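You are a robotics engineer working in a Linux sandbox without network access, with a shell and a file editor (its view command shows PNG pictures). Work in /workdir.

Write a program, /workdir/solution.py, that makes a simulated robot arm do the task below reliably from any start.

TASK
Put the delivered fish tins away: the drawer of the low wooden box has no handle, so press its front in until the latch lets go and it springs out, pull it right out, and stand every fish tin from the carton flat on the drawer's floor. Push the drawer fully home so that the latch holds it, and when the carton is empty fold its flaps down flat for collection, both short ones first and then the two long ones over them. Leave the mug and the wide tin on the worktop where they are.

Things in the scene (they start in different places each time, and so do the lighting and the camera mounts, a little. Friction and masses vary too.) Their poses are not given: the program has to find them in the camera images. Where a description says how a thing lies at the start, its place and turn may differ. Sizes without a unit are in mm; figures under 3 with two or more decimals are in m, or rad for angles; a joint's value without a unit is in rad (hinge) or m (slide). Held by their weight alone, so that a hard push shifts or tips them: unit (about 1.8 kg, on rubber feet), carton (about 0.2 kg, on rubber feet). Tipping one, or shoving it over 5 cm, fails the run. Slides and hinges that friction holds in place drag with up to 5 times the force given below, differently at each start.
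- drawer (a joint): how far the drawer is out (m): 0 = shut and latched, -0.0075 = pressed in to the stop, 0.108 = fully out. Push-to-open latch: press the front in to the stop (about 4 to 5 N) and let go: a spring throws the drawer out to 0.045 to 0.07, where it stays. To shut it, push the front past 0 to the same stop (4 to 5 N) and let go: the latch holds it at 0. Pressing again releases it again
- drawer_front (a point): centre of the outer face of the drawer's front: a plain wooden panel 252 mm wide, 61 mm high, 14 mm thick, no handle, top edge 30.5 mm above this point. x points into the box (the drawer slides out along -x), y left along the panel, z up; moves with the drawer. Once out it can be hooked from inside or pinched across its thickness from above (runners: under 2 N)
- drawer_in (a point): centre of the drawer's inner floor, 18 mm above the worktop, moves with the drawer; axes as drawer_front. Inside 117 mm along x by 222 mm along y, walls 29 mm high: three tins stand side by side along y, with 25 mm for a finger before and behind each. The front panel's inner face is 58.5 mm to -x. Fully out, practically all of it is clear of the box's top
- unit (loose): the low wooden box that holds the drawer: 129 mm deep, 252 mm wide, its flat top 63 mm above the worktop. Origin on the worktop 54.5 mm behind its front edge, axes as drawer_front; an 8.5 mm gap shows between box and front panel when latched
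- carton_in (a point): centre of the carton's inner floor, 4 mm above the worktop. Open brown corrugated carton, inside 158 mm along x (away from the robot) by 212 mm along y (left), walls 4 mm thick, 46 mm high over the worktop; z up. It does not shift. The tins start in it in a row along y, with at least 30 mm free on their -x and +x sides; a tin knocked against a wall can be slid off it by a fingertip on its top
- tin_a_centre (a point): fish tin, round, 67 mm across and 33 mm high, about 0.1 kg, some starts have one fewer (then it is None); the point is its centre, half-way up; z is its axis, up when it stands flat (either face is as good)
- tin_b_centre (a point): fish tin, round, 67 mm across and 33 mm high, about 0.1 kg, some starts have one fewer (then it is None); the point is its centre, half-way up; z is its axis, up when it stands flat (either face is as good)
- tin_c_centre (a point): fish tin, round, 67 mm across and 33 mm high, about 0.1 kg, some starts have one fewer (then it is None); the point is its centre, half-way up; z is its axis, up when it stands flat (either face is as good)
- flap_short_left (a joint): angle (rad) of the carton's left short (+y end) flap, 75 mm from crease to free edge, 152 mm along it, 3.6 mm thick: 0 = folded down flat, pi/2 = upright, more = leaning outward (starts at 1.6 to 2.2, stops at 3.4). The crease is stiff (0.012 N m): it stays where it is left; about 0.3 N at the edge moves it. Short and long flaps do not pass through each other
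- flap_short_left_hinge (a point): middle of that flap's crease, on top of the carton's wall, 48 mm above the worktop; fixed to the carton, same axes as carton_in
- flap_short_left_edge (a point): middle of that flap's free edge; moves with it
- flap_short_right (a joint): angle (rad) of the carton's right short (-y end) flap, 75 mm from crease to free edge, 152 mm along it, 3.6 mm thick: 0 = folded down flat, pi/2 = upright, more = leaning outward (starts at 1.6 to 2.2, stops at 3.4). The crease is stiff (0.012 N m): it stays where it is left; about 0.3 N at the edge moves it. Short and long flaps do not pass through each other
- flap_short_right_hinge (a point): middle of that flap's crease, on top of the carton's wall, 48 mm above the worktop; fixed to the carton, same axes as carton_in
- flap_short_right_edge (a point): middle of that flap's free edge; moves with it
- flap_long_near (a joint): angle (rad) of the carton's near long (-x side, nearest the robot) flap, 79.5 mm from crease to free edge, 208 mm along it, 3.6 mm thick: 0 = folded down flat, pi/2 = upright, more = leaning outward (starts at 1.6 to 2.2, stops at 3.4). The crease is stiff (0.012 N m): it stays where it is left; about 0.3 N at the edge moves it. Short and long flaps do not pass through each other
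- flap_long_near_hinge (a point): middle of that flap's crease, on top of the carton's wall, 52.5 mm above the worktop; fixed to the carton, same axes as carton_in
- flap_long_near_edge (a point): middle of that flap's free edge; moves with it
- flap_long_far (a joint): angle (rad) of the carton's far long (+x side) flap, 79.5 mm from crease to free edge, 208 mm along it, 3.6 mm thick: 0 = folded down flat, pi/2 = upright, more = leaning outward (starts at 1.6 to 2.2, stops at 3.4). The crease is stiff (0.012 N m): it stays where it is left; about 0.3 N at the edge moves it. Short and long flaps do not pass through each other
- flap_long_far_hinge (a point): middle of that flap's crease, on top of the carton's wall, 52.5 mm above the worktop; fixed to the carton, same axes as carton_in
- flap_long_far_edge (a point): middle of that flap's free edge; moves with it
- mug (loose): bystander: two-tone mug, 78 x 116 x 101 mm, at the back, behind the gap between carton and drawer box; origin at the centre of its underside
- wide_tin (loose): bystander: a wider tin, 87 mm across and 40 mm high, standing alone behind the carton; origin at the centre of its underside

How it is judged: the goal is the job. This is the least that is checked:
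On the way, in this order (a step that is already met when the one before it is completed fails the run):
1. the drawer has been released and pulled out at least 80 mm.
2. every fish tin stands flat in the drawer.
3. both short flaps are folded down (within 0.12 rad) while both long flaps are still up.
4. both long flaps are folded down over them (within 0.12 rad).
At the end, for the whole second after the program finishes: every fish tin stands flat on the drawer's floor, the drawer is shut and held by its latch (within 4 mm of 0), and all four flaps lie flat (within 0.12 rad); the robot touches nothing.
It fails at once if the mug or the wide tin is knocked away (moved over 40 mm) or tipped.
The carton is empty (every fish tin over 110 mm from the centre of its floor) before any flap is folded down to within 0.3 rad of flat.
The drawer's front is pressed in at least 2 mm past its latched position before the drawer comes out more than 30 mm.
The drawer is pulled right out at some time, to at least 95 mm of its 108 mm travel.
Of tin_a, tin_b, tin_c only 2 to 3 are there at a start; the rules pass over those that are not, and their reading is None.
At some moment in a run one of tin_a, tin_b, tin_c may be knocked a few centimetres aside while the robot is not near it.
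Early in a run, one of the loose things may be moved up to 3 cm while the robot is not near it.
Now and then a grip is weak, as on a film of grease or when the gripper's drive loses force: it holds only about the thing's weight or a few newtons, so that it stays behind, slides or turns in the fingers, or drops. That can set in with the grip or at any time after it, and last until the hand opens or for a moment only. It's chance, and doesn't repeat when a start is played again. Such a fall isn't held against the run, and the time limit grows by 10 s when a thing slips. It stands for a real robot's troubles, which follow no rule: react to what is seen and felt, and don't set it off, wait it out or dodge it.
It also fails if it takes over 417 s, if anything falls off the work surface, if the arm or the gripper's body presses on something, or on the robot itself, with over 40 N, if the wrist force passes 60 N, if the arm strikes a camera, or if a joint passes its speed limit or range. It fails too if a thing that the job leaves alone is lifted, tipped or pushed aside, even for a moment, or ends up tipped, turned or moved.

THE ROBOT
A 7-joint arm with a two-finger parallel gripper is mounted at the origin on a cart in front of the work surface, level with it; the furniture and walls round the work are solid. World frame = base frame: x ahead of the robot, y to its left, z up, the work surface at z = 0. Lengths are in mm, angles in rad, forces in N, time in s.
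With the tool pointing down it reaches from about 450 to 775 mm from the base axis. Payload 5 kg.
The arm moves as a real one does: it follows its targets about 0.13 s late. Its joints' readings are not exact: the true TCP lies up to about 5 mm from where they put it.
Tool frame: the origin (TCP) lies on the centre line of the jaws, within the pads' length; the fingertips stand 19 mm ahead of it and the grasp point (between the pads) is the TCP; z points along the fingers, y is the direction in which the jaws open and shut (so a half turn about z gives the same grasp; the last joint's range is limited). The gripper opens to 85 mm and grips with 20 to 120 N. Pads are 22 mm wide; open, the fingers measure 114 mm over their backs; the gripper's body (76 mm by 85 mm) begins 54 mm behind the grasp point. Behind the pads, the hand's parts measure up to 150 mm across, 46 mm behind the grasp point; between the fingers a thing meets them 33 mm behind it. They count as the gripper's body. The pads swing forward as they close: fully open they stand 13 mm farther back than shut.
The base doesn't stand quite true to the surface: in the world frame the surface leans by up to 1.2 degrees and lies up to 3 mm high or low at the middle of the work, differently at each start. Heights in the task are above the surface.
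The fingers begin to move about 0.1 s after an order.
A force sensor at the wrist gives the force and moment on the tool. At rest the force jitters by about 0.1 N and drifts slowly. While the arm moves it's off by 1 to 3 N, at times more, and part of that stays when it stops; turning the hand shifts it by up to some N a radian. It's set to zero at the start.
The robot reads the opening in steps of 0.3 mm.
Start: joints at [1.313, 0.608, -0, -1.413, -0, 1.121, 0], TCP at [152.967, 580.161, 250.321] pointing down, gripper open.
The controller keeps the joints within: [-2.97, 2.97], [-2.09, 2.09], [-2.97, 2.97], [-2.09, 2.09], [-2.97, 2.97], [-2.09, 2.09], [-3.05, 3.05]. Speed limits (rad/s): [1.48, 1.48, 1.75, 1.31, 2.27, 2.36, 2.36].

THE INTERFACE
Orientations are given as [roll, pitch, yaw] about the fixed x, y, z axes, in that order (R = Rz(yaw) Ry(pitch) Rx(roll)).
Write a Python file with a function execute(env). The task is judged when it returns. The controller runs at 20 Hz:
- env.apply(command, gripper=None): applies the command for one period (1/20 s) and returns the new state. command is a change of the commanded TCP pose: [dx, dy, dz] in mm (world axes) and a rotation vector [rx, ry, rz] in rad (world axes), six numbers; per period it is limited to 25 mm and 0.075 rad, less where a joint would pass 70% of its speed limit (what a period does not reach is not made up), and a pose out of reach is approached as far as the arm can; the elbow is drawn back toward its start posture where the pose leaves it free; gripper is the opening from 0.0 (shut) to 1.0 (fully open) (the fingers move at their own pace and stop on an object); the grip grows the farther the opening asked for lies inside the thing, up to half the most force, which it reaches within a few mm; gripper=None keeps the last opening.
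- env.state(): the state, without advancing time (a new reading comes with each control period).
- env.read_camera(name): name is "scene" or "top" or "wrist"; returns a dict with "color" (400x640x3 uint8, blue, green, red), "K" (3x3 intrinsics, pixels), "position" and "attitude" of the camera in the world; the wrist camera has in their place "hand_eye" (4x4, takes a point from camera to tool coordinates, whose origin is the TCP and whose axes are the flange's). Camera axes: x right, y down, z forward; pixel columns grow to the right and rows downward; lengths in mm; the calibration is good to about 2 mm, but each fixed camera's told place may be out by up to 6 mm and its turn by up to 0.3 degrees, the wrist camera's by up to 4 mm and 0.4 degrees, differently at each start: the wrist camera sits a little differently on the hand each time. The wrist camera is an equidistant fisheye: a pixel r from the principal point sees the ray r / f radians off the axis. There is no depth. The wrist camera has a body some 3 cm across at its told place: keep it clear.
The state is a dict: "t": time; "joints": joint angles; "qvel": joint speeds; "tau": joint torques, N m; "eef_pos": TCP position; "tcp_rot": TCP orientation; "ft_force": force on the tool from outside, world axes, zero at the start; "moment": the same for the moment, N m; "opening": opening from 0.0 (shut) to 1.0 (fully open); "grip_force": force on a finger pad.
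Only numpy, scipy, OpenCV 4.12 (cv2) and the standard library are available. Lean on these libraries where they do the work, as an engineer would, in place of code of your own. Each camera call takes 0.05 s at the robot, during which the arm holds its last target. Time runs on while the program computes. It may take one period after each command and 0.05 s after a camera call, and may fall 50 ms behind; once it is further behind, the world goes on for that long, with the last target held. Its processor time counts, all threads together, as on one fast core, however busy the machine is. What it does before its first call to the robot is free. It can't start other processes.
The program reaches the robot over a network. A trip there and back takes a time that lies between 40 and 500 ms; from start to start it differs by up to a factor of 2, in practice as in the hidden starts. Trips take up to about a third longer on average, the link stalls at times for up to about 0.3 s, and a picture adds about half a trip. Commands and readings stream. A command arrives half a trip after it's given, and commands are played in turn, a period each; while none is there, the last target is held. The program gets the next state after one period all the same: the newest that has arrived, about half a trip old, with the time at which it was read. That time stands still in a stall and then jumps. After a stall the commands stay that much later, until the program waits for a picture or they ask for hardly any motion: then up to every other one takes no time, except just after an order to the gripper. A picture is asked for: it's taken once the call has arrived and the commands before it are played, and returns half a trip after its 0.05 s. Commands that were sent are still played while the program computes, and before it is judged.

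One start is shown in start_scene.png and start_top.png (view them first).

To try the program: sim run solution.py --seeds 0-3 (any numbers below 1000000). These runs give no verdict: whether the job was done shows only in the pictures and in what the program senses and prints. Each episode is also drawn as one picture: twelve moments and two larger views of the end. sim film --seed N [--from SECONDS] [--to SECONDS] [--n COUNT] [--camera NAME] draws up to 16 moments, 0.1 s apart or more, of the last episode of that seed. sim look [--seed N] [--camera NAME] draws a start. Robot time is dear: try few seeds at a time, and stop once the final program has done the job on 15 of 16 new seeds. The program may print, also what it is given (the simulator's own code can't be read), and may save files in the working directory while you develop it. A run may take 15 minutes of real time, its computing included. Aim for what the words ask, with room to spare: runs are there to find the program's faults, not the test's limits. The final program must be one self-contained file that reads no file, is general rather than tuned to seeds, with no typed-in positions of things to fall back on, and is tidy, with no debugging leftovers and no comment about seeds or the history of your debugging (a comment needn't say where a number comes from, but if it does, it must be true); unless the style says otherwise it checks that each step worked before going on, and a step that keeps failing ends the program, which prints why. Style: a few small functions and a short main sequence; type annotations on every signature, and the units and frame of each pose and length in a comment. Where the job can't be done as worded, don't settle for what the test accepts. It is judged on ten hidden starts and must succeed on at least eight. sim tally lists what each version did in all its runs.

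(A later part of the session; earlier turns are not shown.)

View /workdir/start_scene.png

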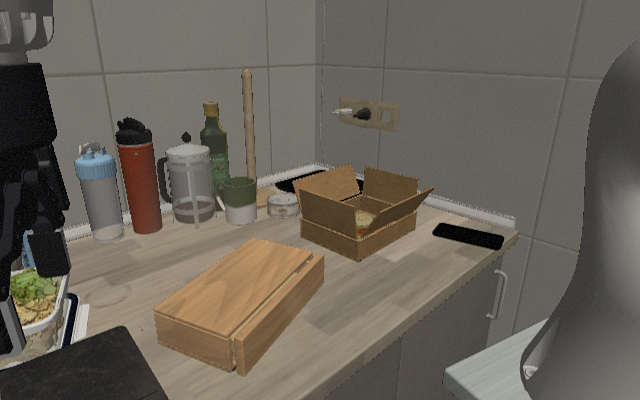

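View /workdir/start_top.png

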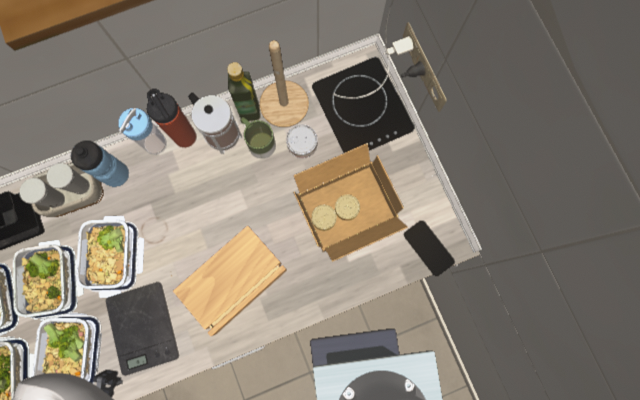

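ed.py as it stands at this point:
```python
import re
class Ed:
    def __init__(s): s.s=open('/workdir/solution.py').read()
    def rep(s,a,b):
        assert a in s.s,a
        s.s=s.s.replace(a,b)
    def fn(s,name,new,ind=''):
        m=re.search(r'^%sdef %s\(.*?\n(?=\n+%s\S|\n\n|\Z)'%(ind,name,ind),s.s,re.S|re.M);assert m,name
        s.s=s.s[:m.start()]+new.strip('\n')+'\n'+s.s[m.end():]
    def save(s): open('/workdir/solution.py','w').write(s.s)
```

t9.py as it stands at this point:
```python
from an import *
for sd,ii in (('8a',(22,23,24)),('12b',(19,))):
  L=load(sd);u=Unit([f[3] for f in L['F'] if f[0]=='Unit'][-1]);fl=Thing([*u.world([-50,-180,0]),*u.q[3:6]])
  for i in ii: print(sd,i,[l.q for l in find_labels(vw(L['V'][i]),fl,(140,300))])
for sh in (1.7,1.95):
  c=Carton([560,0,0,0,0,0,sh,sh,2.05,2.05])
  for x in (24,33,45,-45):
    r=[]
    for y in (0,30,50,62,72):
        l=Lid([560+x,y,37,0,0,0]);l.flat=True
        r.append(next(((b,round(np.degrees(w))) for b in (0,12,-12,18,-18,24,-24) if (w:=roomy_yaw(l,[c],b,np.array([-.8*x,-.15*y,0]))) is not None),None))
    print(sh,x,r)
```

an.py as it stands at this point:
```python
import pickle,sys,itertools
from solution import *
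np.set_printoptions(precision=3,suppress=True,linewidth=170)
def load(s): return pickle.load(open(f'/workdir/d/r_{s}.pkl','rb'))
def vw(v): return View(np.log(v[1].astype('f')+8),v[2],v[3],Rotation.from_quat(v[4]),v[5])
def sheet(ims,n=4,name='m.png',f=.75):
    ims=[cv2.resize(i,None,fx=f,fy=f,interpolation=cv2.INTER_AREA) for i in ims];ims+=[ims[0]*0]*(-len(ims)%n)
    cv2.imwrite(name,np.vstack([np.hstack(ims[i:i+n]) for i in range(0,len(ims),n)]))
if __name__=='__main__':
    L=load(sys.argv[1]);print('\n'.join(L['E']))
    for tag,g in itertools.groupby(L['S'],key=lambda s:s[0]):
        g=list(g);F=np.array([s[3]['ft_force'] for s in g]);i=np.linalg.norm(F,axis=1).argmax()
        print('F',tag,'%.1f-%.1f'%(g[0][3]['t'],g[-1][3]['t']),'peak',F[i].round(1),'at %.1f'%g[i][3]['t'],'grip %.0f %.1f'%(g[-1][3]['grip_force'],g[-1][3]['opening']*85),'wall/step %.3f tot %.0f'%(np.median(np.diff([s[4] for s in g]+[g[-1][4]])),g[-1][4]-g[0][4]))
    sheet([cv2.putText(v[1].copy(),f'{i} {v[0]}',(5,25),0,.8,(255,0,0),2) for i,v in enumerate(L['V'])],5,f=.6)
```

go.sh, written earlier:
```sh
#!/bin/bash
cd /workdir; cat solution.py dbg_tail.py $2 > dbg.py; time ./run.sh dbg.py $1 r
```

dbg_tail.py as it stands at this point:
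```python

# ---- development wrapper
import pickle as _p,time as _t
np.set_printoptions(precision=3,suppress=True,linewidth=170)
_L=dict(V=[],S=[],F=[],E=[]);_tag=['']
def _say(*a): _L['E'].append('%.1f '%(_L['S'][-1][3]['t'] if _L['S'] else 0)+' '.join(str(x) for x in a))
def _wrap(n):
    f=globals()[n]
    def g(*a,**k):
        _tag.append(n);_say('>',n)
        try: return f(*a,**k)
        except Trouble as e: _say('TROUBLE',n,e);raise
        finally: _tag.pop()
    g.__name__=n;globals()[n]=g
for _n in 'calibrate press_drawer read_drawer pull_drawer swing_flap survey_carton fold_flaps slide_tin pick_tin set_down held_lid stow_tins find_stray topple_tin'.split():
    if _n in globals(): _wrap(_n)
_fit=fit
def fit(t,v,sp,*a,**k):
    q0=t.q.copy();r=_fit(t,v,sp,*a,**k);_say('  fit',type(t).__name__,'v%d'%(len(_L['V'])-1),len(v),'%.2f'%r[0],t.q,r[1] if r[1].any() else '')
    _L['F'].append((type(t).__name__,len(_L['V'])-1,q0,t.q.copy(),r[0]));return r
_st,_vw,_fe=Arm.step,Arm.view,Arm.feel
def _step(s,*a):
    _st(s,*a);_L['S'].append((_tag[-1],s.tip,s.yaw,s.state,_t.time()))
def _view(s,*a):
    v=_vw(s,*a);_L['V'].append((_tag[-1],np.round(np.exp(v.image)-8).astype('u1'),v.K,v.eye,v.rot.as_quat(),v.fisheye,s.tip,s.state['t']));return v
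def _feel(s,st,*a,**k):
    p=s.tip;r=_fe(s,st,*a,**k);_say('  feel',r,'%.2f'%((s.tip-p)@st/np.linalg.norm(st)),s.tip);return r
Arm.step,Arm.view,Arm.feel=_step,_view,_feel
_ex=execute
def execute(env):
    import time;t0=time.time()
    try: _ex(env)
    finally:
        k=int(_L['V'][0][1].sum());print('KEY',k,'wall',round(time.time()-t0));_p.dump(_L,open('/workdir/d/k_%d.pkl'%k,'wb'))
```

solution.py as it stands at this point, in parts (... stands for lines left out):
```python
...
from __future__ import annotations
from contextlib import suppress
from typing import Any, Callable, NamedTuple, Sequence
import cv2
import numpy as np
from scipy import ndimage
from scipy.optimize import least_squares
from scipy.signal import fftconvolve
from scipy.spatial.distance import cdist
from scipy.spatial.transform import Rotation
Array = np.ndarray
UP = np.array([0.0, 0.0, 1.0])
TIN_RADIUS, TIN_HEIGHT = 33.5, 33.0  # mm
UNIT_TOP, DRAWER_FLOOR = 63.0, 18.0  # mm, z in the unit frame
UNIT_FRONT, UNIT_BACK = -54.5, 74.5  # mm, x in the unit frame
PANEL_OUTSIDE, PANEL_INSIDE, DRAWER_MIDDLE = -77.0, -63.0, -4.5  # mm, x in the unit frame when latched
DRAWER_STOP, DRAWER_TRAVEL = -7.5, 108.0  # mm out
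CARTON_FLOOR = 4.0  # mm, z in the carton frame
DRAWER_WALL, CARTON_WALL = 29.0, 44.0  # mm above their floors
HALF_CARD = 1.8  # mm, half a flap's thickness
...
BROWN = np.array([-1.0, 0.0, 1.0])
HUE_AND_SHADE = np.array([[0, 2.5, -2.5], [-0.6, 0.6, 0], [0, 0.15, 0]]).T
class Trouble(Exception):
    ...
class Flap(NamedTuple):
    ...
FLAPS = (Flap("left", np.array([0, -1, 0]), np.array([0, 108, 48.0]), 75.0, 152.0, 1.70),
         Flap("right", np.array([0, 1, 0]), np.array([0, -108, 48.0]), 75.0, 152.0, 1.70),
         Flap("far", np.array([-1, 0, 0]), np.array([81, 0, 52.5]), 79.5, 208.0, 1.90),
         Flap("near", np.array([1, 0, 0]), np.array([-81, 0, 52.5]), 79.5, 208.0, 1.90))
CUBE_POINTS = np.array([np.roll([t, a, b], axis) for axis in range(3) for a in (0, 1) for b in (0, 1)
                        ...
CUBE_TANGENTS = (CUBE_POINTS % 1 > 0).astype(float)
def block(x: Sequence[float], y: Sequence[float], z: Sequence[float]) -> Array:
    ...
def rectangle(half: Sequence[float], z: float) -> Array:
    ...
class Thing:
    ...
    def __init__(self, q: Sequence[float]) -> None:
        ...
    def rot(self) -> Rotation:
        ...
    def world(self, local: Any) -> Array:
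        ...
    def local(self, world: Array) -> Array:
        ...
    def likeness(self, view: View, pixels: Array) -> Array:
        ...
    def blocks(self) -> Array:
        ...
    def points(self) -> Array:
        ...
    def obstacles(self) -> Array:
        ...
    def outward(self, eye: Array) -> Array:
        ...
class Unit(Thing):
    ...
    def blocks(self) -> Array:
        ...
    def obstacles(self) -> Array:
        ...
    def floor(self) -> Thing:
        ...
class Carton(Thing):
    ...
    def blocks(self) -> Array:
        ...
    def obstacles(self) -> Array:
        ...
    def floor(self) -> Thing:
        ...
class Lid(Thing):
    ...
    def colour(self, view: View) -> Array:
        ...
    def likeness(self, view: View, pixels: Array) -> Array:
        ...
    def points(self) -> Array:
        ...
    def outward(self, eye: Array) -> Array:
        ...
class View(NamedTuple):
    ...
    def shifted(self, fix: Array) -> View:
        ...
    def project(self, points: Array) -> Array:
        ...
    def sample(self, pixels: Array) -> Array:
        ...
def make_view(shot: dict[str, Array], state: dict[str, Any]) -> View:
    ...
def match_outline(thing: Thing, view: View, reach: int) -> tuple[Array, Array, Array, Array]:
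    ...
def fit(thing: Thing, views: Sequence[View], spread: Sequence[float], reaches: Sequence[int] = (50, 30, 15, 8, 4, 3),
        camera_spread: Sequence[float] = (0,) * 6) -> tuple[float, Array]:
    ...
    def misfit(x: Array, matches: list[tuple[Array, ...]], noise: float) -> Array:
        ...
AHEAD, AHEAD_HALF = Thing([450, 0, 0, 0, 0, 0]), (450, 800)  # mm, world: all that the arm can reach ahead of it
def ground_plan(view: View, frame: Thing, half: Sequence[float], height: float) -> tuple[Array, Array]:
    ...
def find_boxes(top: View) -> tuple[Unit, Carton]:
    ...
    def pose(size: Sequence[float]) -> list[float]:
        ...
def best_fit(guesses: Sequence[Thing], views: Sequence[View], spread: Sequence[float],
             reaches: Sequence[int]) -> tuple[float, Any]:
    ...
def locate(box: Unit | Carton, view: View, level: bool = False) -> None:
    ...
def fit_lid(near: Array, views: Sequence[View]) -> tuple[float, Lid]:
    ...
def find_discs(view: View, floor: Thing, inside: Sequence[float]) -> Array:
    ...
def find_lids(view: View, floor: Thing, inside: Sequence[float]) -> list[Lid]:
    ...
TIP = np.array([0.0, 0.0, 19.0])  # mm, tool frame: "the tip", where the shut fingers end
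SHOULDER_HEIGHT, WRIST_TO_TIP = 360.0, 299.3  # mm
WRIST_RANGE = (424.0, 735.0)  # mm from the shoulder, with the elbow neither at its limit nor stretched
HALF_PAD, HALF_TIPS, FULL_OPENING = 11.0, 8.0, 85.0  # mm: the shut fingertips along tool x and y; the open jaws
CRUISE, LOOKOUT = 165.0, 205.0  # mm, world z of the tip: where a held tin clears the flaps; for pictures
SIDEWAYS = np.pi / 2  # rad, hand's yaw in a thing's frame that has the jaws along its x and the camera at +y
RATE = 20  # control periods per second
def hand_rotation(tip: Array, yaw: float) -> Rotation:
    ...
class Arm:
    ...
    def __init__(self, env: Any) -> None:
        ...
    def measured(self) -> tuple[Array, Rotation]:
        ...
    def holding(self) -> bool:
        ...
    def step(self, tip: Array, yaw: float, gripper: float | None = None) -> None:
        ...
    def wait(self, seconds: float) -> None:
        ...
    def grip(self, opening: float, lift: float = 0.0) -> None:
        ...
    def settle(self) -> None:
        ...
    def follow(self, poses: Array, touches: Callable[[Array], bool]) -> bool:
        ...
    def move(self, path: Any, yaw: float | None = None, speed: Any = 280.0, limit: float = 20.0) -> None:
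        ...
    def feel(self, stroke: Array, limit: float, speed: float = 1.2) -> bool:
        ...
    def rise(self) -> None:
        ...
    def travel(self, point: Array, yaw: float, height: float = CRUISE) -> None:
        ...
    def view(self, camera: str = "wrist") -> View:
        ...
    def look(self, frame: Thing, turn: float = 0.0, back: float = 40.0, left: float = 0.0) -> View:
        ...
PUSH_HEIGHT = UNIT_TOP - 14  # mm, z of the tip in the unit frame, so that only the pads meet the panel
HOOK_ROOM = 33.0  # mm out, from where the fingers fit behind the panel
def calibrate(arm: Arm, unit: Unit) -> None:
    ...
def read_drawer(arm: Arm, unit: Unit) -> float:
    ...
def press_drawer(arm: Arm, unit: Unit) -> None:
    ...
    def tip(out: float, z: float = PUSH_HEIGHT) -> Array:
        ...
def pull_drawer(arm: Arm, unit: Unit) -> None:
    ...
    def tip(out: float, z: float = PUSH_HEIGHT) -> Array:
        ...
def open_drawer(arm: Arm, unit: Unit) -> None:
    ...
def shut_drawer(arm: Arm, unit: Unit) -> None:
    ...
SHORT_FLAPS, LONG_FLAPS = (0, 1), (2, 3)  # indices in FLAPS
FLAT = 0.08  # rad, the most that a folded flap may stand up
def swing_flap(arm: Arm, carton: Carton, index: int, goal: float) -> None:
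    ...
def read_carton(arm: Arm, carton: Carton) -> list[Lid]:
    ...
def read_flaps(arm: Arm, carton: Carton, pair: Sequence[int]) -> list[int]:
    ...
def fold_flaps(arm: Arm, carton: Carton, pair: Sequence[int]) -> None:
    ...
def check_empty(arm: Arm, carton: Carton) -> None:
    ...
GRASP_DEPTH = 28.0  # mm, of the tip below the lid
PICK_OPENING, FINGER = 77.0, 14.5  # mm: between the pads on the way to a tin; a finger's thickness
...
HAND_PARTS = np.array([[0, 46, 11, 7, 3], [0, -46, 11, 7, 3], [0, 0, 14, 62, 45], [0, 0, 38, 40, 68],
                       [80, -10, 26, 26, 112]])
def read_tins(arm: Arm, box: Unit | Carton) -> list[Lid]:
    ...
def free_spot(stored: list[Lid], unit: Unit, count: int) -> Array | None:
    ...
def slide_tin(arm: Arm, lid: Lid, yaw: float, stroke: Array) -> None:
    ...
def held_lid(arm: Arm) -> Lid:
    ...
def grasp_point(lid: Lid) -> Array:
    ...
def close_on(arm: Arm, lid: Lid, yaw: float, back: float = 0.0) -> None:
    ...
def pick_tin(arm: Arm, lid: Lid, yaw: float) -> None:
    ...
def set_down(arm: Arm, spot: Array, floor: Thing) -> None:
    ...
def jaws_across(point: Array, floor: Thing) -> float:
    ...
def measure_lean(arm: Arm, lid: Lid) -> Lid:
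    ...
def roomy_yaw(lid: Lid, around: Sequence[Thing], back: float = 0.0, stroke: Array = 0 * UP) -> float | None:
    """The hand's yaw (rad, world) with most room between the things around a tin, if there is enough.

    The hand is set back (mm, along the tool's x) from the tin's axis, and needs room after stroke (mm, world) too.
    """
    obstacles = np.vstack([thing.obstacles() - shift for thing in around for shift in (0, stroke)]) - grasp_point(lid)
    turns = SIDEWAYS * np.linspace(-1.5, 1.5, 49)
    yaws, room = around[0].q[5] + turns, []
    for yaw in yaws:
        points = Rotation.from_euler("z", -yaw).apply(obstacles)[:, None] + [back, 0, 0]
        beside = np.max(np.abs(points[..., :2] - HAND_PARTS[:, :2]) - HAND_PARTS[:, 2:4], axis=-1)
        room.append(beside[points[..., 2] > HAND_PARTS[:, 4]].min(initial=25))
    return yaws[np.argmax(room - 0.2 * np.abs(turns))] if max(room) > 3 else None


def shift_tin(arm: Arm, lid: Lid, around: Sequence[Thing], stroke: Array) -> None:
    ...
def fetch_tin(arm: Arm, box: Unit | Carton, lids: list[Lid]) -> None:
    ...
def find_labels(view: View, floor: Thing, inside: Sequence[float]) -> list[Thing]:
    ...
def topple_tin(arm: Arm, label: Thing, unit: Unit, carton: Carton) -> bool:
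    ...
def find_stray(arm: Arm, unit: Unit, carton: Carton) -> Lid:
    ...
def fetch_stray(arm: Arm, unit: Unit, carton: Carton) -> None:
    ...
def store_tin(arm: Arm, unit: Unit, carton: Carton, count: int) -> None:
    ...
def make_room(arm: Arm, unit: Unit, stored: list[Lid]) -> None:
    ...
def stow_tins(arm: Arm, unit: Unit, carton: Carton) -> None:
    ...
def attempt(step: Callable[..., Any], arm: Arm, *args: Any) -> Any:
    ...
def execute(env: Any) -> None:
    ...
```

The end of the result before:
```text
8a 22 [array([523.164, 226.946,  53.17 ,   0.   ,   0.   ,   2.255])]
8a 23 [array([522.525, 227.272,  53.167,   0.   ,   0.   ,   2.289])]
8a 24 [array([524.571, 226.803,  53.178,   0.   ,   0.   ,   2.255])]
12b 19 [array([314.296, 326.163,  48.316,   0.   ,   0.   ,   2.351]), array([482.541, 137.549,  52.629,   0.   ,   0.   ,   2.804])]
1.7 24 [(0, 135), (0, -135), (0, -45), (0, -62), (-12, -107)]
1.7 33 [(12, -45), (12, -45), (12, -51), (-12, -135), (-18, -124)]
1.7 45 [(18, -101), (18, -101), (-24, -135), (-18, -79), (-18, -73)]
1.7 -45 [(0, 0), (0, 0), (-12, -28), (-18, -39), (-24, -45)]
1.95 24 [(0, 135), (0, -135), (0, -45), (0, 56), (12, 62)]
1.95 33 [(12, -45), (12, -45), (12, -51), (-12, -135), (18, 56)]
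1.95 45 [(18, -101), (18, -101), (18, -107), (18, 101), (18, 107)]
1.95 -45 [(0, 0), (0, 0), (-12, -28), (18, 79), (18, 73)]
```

```bash
cd /workdir; export OMP_NUM_THREADS=1; python3 - <<'E'
from ed import Ed
import re
e=Ed()
e.s=re.sub(r"# Fingers, knuckles.*?112\]\]\)\n",'''# Jaws, knuckles, body and camera as boxes: centre x (toward the camera) and y, half sizes, bottom; mm from the tip.
HAND_PARTS = np.array([[0, 0, HALF_PAD, PICK_OPENING / 2 + FINGER, 3], [0, 0, 14, 62, 45], [0, 0, 38, 40, 68],
                       [80, -10, 26, 26, 108]])
''',e.s,flags=re.S)
e.rep("    turns = SIDEWAYS *","    obstacles = obstacles[np.hypot(*obstacles[:, :2].T) > TIN_RADIUS - 5]  # not what the tin rests on\n    turns = SIDEWAYS *")
e.save()
E
python3 t9.py | tail -8
sed -i 's/t.\]>172/t'"'"']>185/' drop_tail.py; sed -i 's/pick_tin set_down/pick_tin shift_tin set_down/' dbg_tail.py
./go.sh 12,1 drop_tail.py; for s in 1 12; do python3 an.py $s | grep "feel\|> [fspt]\|TROUB\|DROP\|F s[lh]i\|F top"; cp m.png m$s.png; done
```

View /workdir/m12.png

```text
1.7 24 [(0, 135), (0, -135), (0, -45), (0, -62), (-12, -107)]
1.7 33 [(12, -45), (12, -45), (12, -51), (-12, -135), (-18, -124)]
1.7 45 [(24, -45), (24, -45), (-24, -135), (-24, -135), (-24, -135)]
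1.7 -45 [(0, 0), (0, 0), (-12, -28), (-18, -39), (-24, -45)]
1.95 24 [(0, 135), (0, -135), (0, -45), (0, -124), (-12, -118)]
1.95 33 [(12, -45), (12, -45), (12, -51), (-12, -135), (-18, -124)]
1.95 45 [(24, -45), (24, -45), (-24, -135), (-24, -135), (-24, -135)]
1.95 -45 [(0, 0), (0, 0), (-12, -28), (-18, -39), (-24, -45)]
seed 12: stopped at 143.07 s: the program stopped with an error, or used up its computing time (143.07 s, 1.63 s of it while the program computed)
  peaks (forces smoothed over 0.04 s; joint_speed as a share of its limit): {'wrist_N': 21.37, 'joint_speed': 0.7}
  printed:
    stow_tins: the tin fell on the way
    stow_tins: the arm did not reach its target
    KEY 87254416 wall 461
seed 1: stopped at 93.82 s: the force at the wrist passed 60 N (93.82 s, 1.51 s of it while the program computed)
  peaks (forces smoothed over 0.04 s; joint_speed as a share of its limit): {'wrist_N': 62.22, 'joint_speed': 0.65}
  printed:
    stow_tins: the tin fell on the way
    KEY 89979647 wall 348
seed 1 drawn, picture: /workdir/pics/film_32_1.png
seed 12 drawn, picture: /workdir/pics/film_32_12.png
2 run
15.8   feel True 5.53 [431.965 322.226  67.802]
18.1 > press_drawer
24.6   feel True 2.50 [385.381 284.435  54.027]
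28.1 > pull_drawer
34.8   feel True 2.68 [323.345 233.521  54.531]
37.4 > stow_tins
40.0 > pick_tin
48.3 DROP still
55.2 > pick_tin
64.5 > set_down
72.9   feel True 2.36 [314.048 319.216  30.772]
79.6 > pick_tin
89.0 > set_down
17.7   feel True 8.33 [401.97  344.903  62.581]
20.0 > press_drawer
26.5   feel True 2.44 [351.724 312.258  47.781]
30.0 > pull_drawer
37.0   feel True 2.87 [284.145 268.921  46.858]
39.6 > stow_tins
42.4 > swing_flap
48.8 > pick_tin
57.2 DROP still
64.5 > shift_tin
74.8 > pick_tin
84.3 > set_down
91.9   feel True 1.06 [287.838 353.137  22.502]
99.0 > find_stray
101.2 > topple_tin
103.4 > topple_tin
111.7 > swing_flap
116.4 > pick_tin
130.0 > set_down
138.9   feel True 2.88 [363.049 236.557  24.372]
F shift_tin 64.6-71.7 peak [-2.   1.2  3.4] at 69.2 grip 0 76.9 wall/step 0.155 tot 23
F topple_tin 101.2-109.8 peak [-1.5  2.8 -0.2] at 104.1 grip 0 0.0 wall/step 0.141 tot 26

real	7m54.802s
user	0m0.124s
sys	0m0.049s
```

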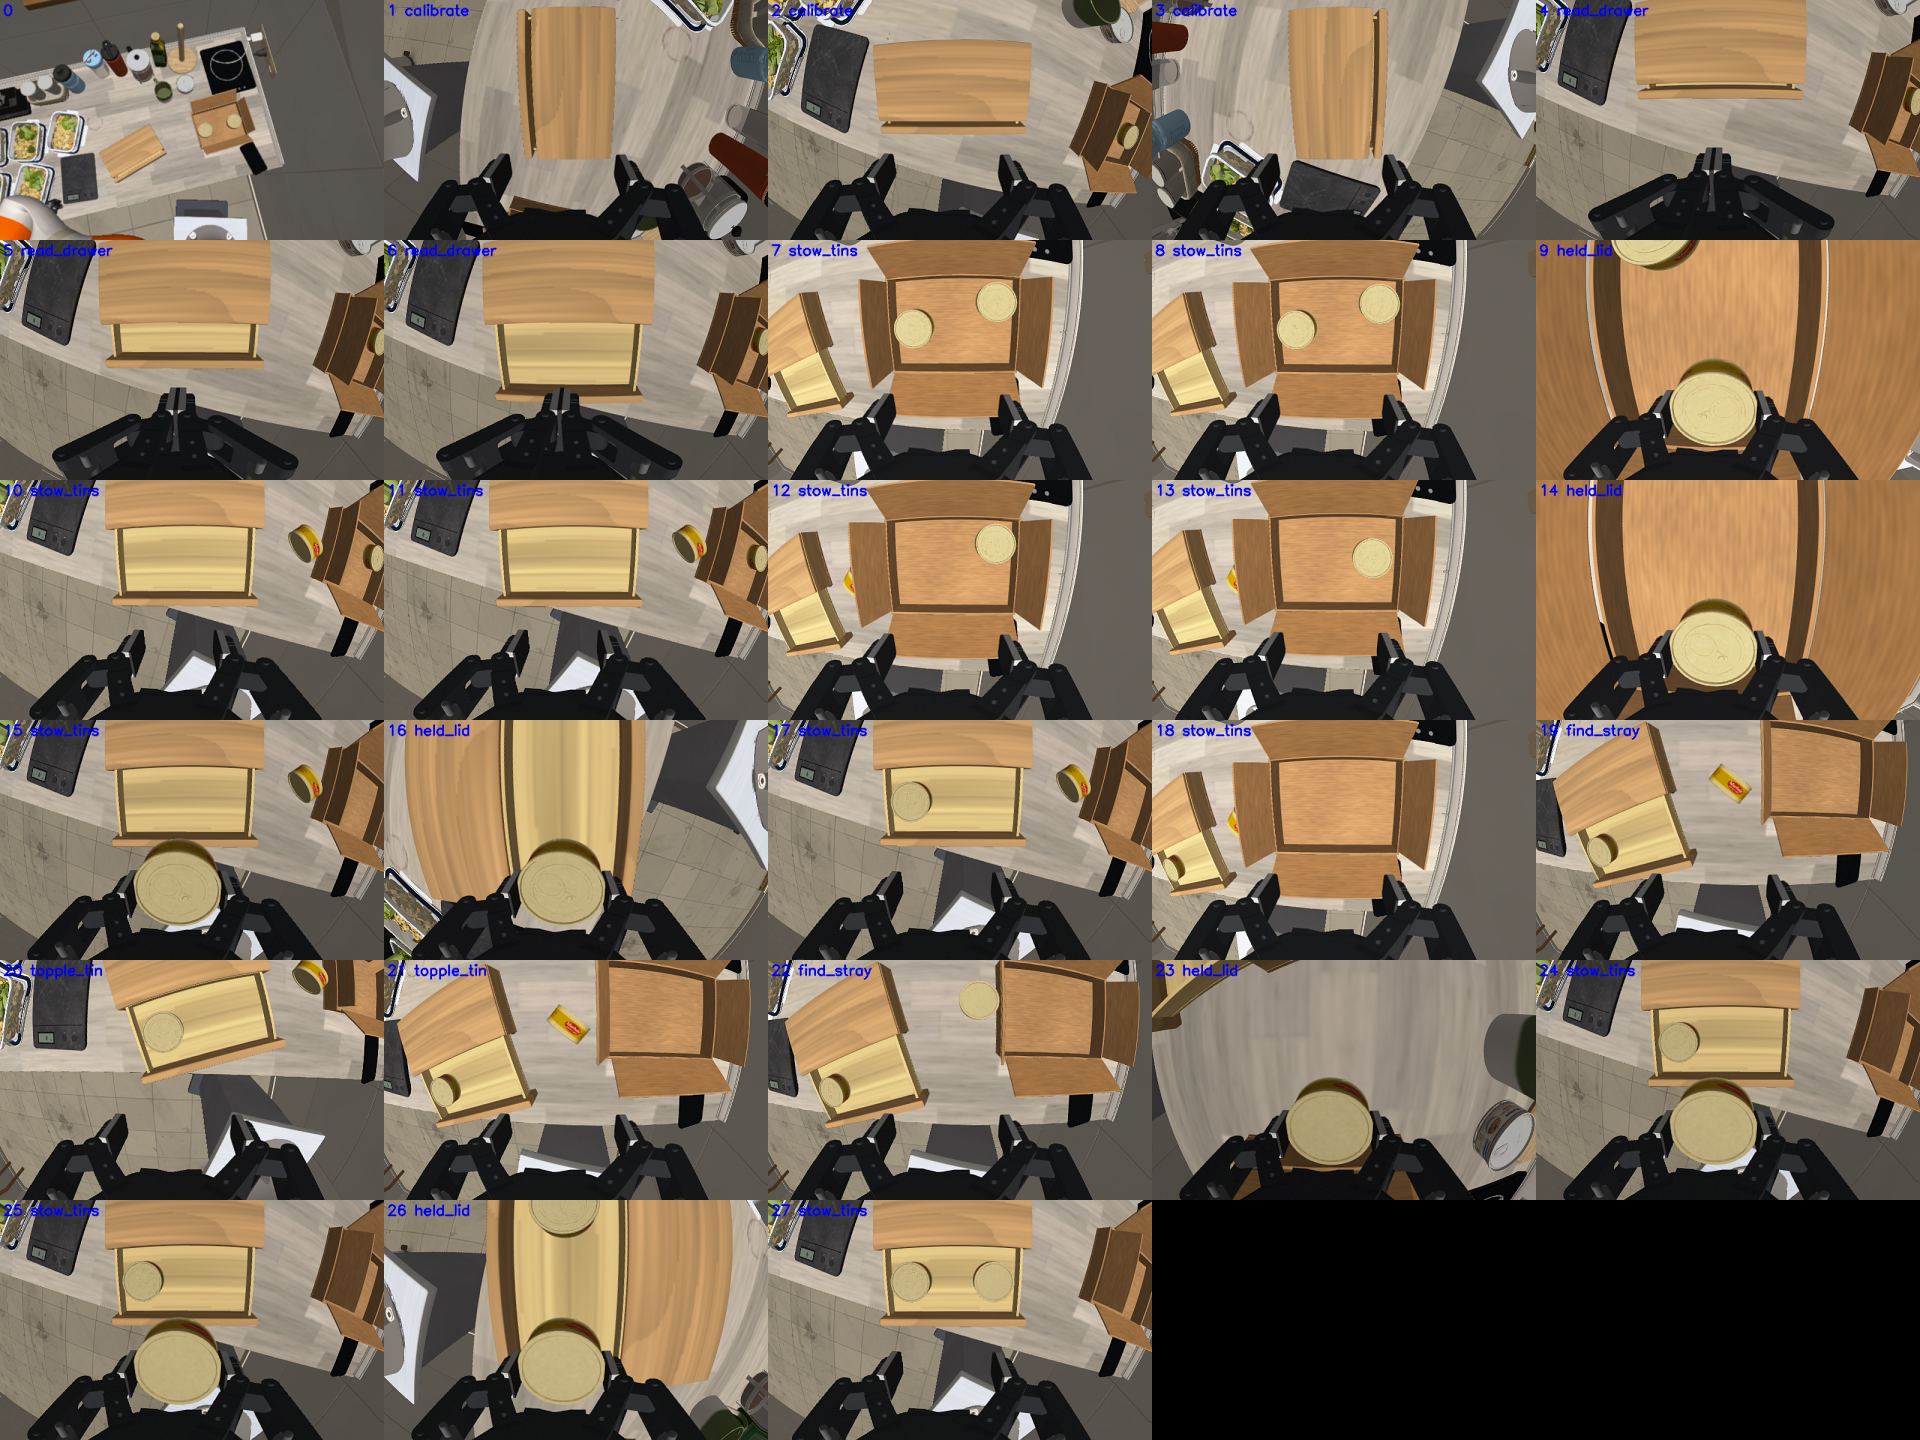

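```bash
cd /workdir; cp d/r_1.pkl d/r_1a.pkl; python3 - <<'E'
from an import *
L=load('1a');print('\n'.join(e for e in L['E'] if float(e.split()[0])>79 and not any(' 1 0.%d'%k in e for k in range(5))))
for s in L['S'][-60::2]: print('%.2f'%s[3]['t'],s[1].round(1),(s[3]['eef_pos']-[0,0,19]).round(1),s[3]['ft_force'].round(1),round(s[3]['grip_force']),round(s[3]['opening']*85,1))
sheet([v[1] for v in L['V'][-6:]],3,f=1)
E
```

View /workdir/m.png

```text
79.6   fit Carton v16 1 0.91 [573.201 -10.387   2.825   0.003   0.011   0.245   1.735   1.83    2.114   2.1  ] 
79.6   fit Lid v16 1 1.00 [582.204 -81.102  37.171   0.001  -0.007   0.   ] 
79.6   fit Lid v16 1 0.98 [582.462 -80.563  39.708   0.003   0.011   0.245] 
79.6 > pick_tin
84.7 > held_lid
85.7   fit Lid v17 1 1.00 [581.949 -82.324  49.881   0.      0.      1.816] 
89.0   fit Unit v18 1 0.96 [447.624 335.943   4.707   0.007   0.005   0.687 108.868] 
89.0   fit Lid v18 1 0.60 [312.781 319.716  51.877   0.034   0.028   0.   ] 
89.0   fit Lid v18 1 0.59 [311.062 318.425  49.133   0.213  -0.03    0.   ] 
89.0   fit Lid v18 1 0.52 [313.747 320.062  54.311  -0.071   0.048   0.   ] 
89.0   fit Lid v18 1 0.60 [314.087 319.266  50.475   0.198   0.521   0.   ] 
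89.0   fit Lid v18 1 0.61 [313.27  319.115  54.549   0.037  -0.025   0.   ] 
89.0 > set_down
91.4 > held_lid
92.4   fit Lid v19 1 0.95 [313.161 322.151 115.808   0.      0.     -0.884] 
90.12 [316.8 297.8 175.8] [321.4 265.2 191. ] [-1.3 -0.5 -1.8] 66 64.1
90.22 [315.7 305.1 172.3] [320.3 272.5 187.6] [-2.3 -0.2 -0.3] 66 64.1
90.32 [314.7 312.1 169.1] [319.4 279.2 184.4] [-0.7 -0.3 -0.2] 66 64.1
90.42 [314.  317.1 166.7] [318.3 287.2 180.7] [-0.8  0.3 -0.6] 66 64.1
90.53 [313.6 320.  165.4] [317.2 294.5 177.3] [-1.1  0.3 -0.9] 66 64.1
90.62 [313.5 320.8 165. ] [316.2 301.9 173.8] [-1.4  0.7 -1.6] 66 64.1
90.72 [313.5 320.8 161.1] [315.2 308.9 170.5] [-1.4  1.6 -1.5] 66 64.1
90.83 [313.5 320.8 152.1] [314.3 314.7 167.9] [-0.7  1.4 -0.7] 66 64.1
90.92 [313.5 320.8 138. ] [313.8 318.4 166.1] [-1.5  1.1 -1.1] 66 64.1
91.03 [313.5 320.8 120. ] [313.6 320.2 165.1] [-1.3  1.6 -0.6] 66 64.1
91.12 [313.5 320.8 104.7] [313.6 320.7 162.4] [-1.3  1.3  0.2] 66 64.1
91.22 [313.5 320.8  94.5] [313.6 320.9 155.4] [-2.1  0.7 -0.1] 66 64.1
91.33 [313.5 320.8  89.4] [313.6 321.  143.5] [-1.9  0.6  0.2] 66 64.1
91.42 [313.5 320.8  88.8] [313.6 321.  127.5] [-1.6  1.3  0.2] 66 64.1
91.53 [313.5 320.8  88.8] [313.5 320.9 111.6] [-0.6  0.6 -1.4] 66 64.1
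91.62 [313.5 320.8  88.8] [313.5 320.8  99.6] [-1.  1. -2.] 66 64.1
91.72 [313.5 320.8  88.8] [313.4 320.8  92.4] [-1.5  0.5 -2.2] 66 64.1
92.36 [313.5 320.8  88.8] [313.5 320.8  88.8] [-0.7  1.1 -0.5] 66 64.1
92.46 [313.6 320.4  88.2] [313.5 320.8  88.8] [-0.9  1.  -0.5] 66 64.1
92.56 [313.7 320.   86.4] [313.5 320.8  88.8] [-0.8  0.9 -0.7] 66 64.1
92.66 [313.8 319.7  83.3] [313.5 320.8  88.8] [-0.7  1.3 -0.8] 66 64.1
92.76 [313.9 319.5  79. ] [313.5 320.8  88.8] [-0.7  0.9 -0.6] 66 64.1
92.85 [313.9 319.5  74.5] [313.6 320.6  88.5] [-0.7  0.9 -0.3] 66 64.1
92.96 [313.9 319.5  70. ] [313.7 320.2  87. ] [-1.   1.  -0.7] 66 64.1
93.06 [313.9 319.5  65.5] [313.8 319.8  84.4] [-1.1  1.  -0.4] 66 64.1
93.16 [313.9 319.5  61. ] [313.9 319.6  80.7] [-0.4  0.4 -1. ] 66 64.1
93.26 [313.9 319.5  56.5] [313.9 319.5  76.4] [-1.   0.5 -0.7] 66 64.1
93.36 [313.9 319.5  52. ] [313.9 319.5  71.9] [-1.7  1.  -0.9] 66 64.1
93.46 [313.9 319.5  47.5] [313.9 319.5  67.4] [-1.5  0.2 -0.9] 66 64.1
93.55 [313.9 319.5  43. ] [313.9 319.5  63.3] [-0.6 -0.3  2.7] 67 64.1
```

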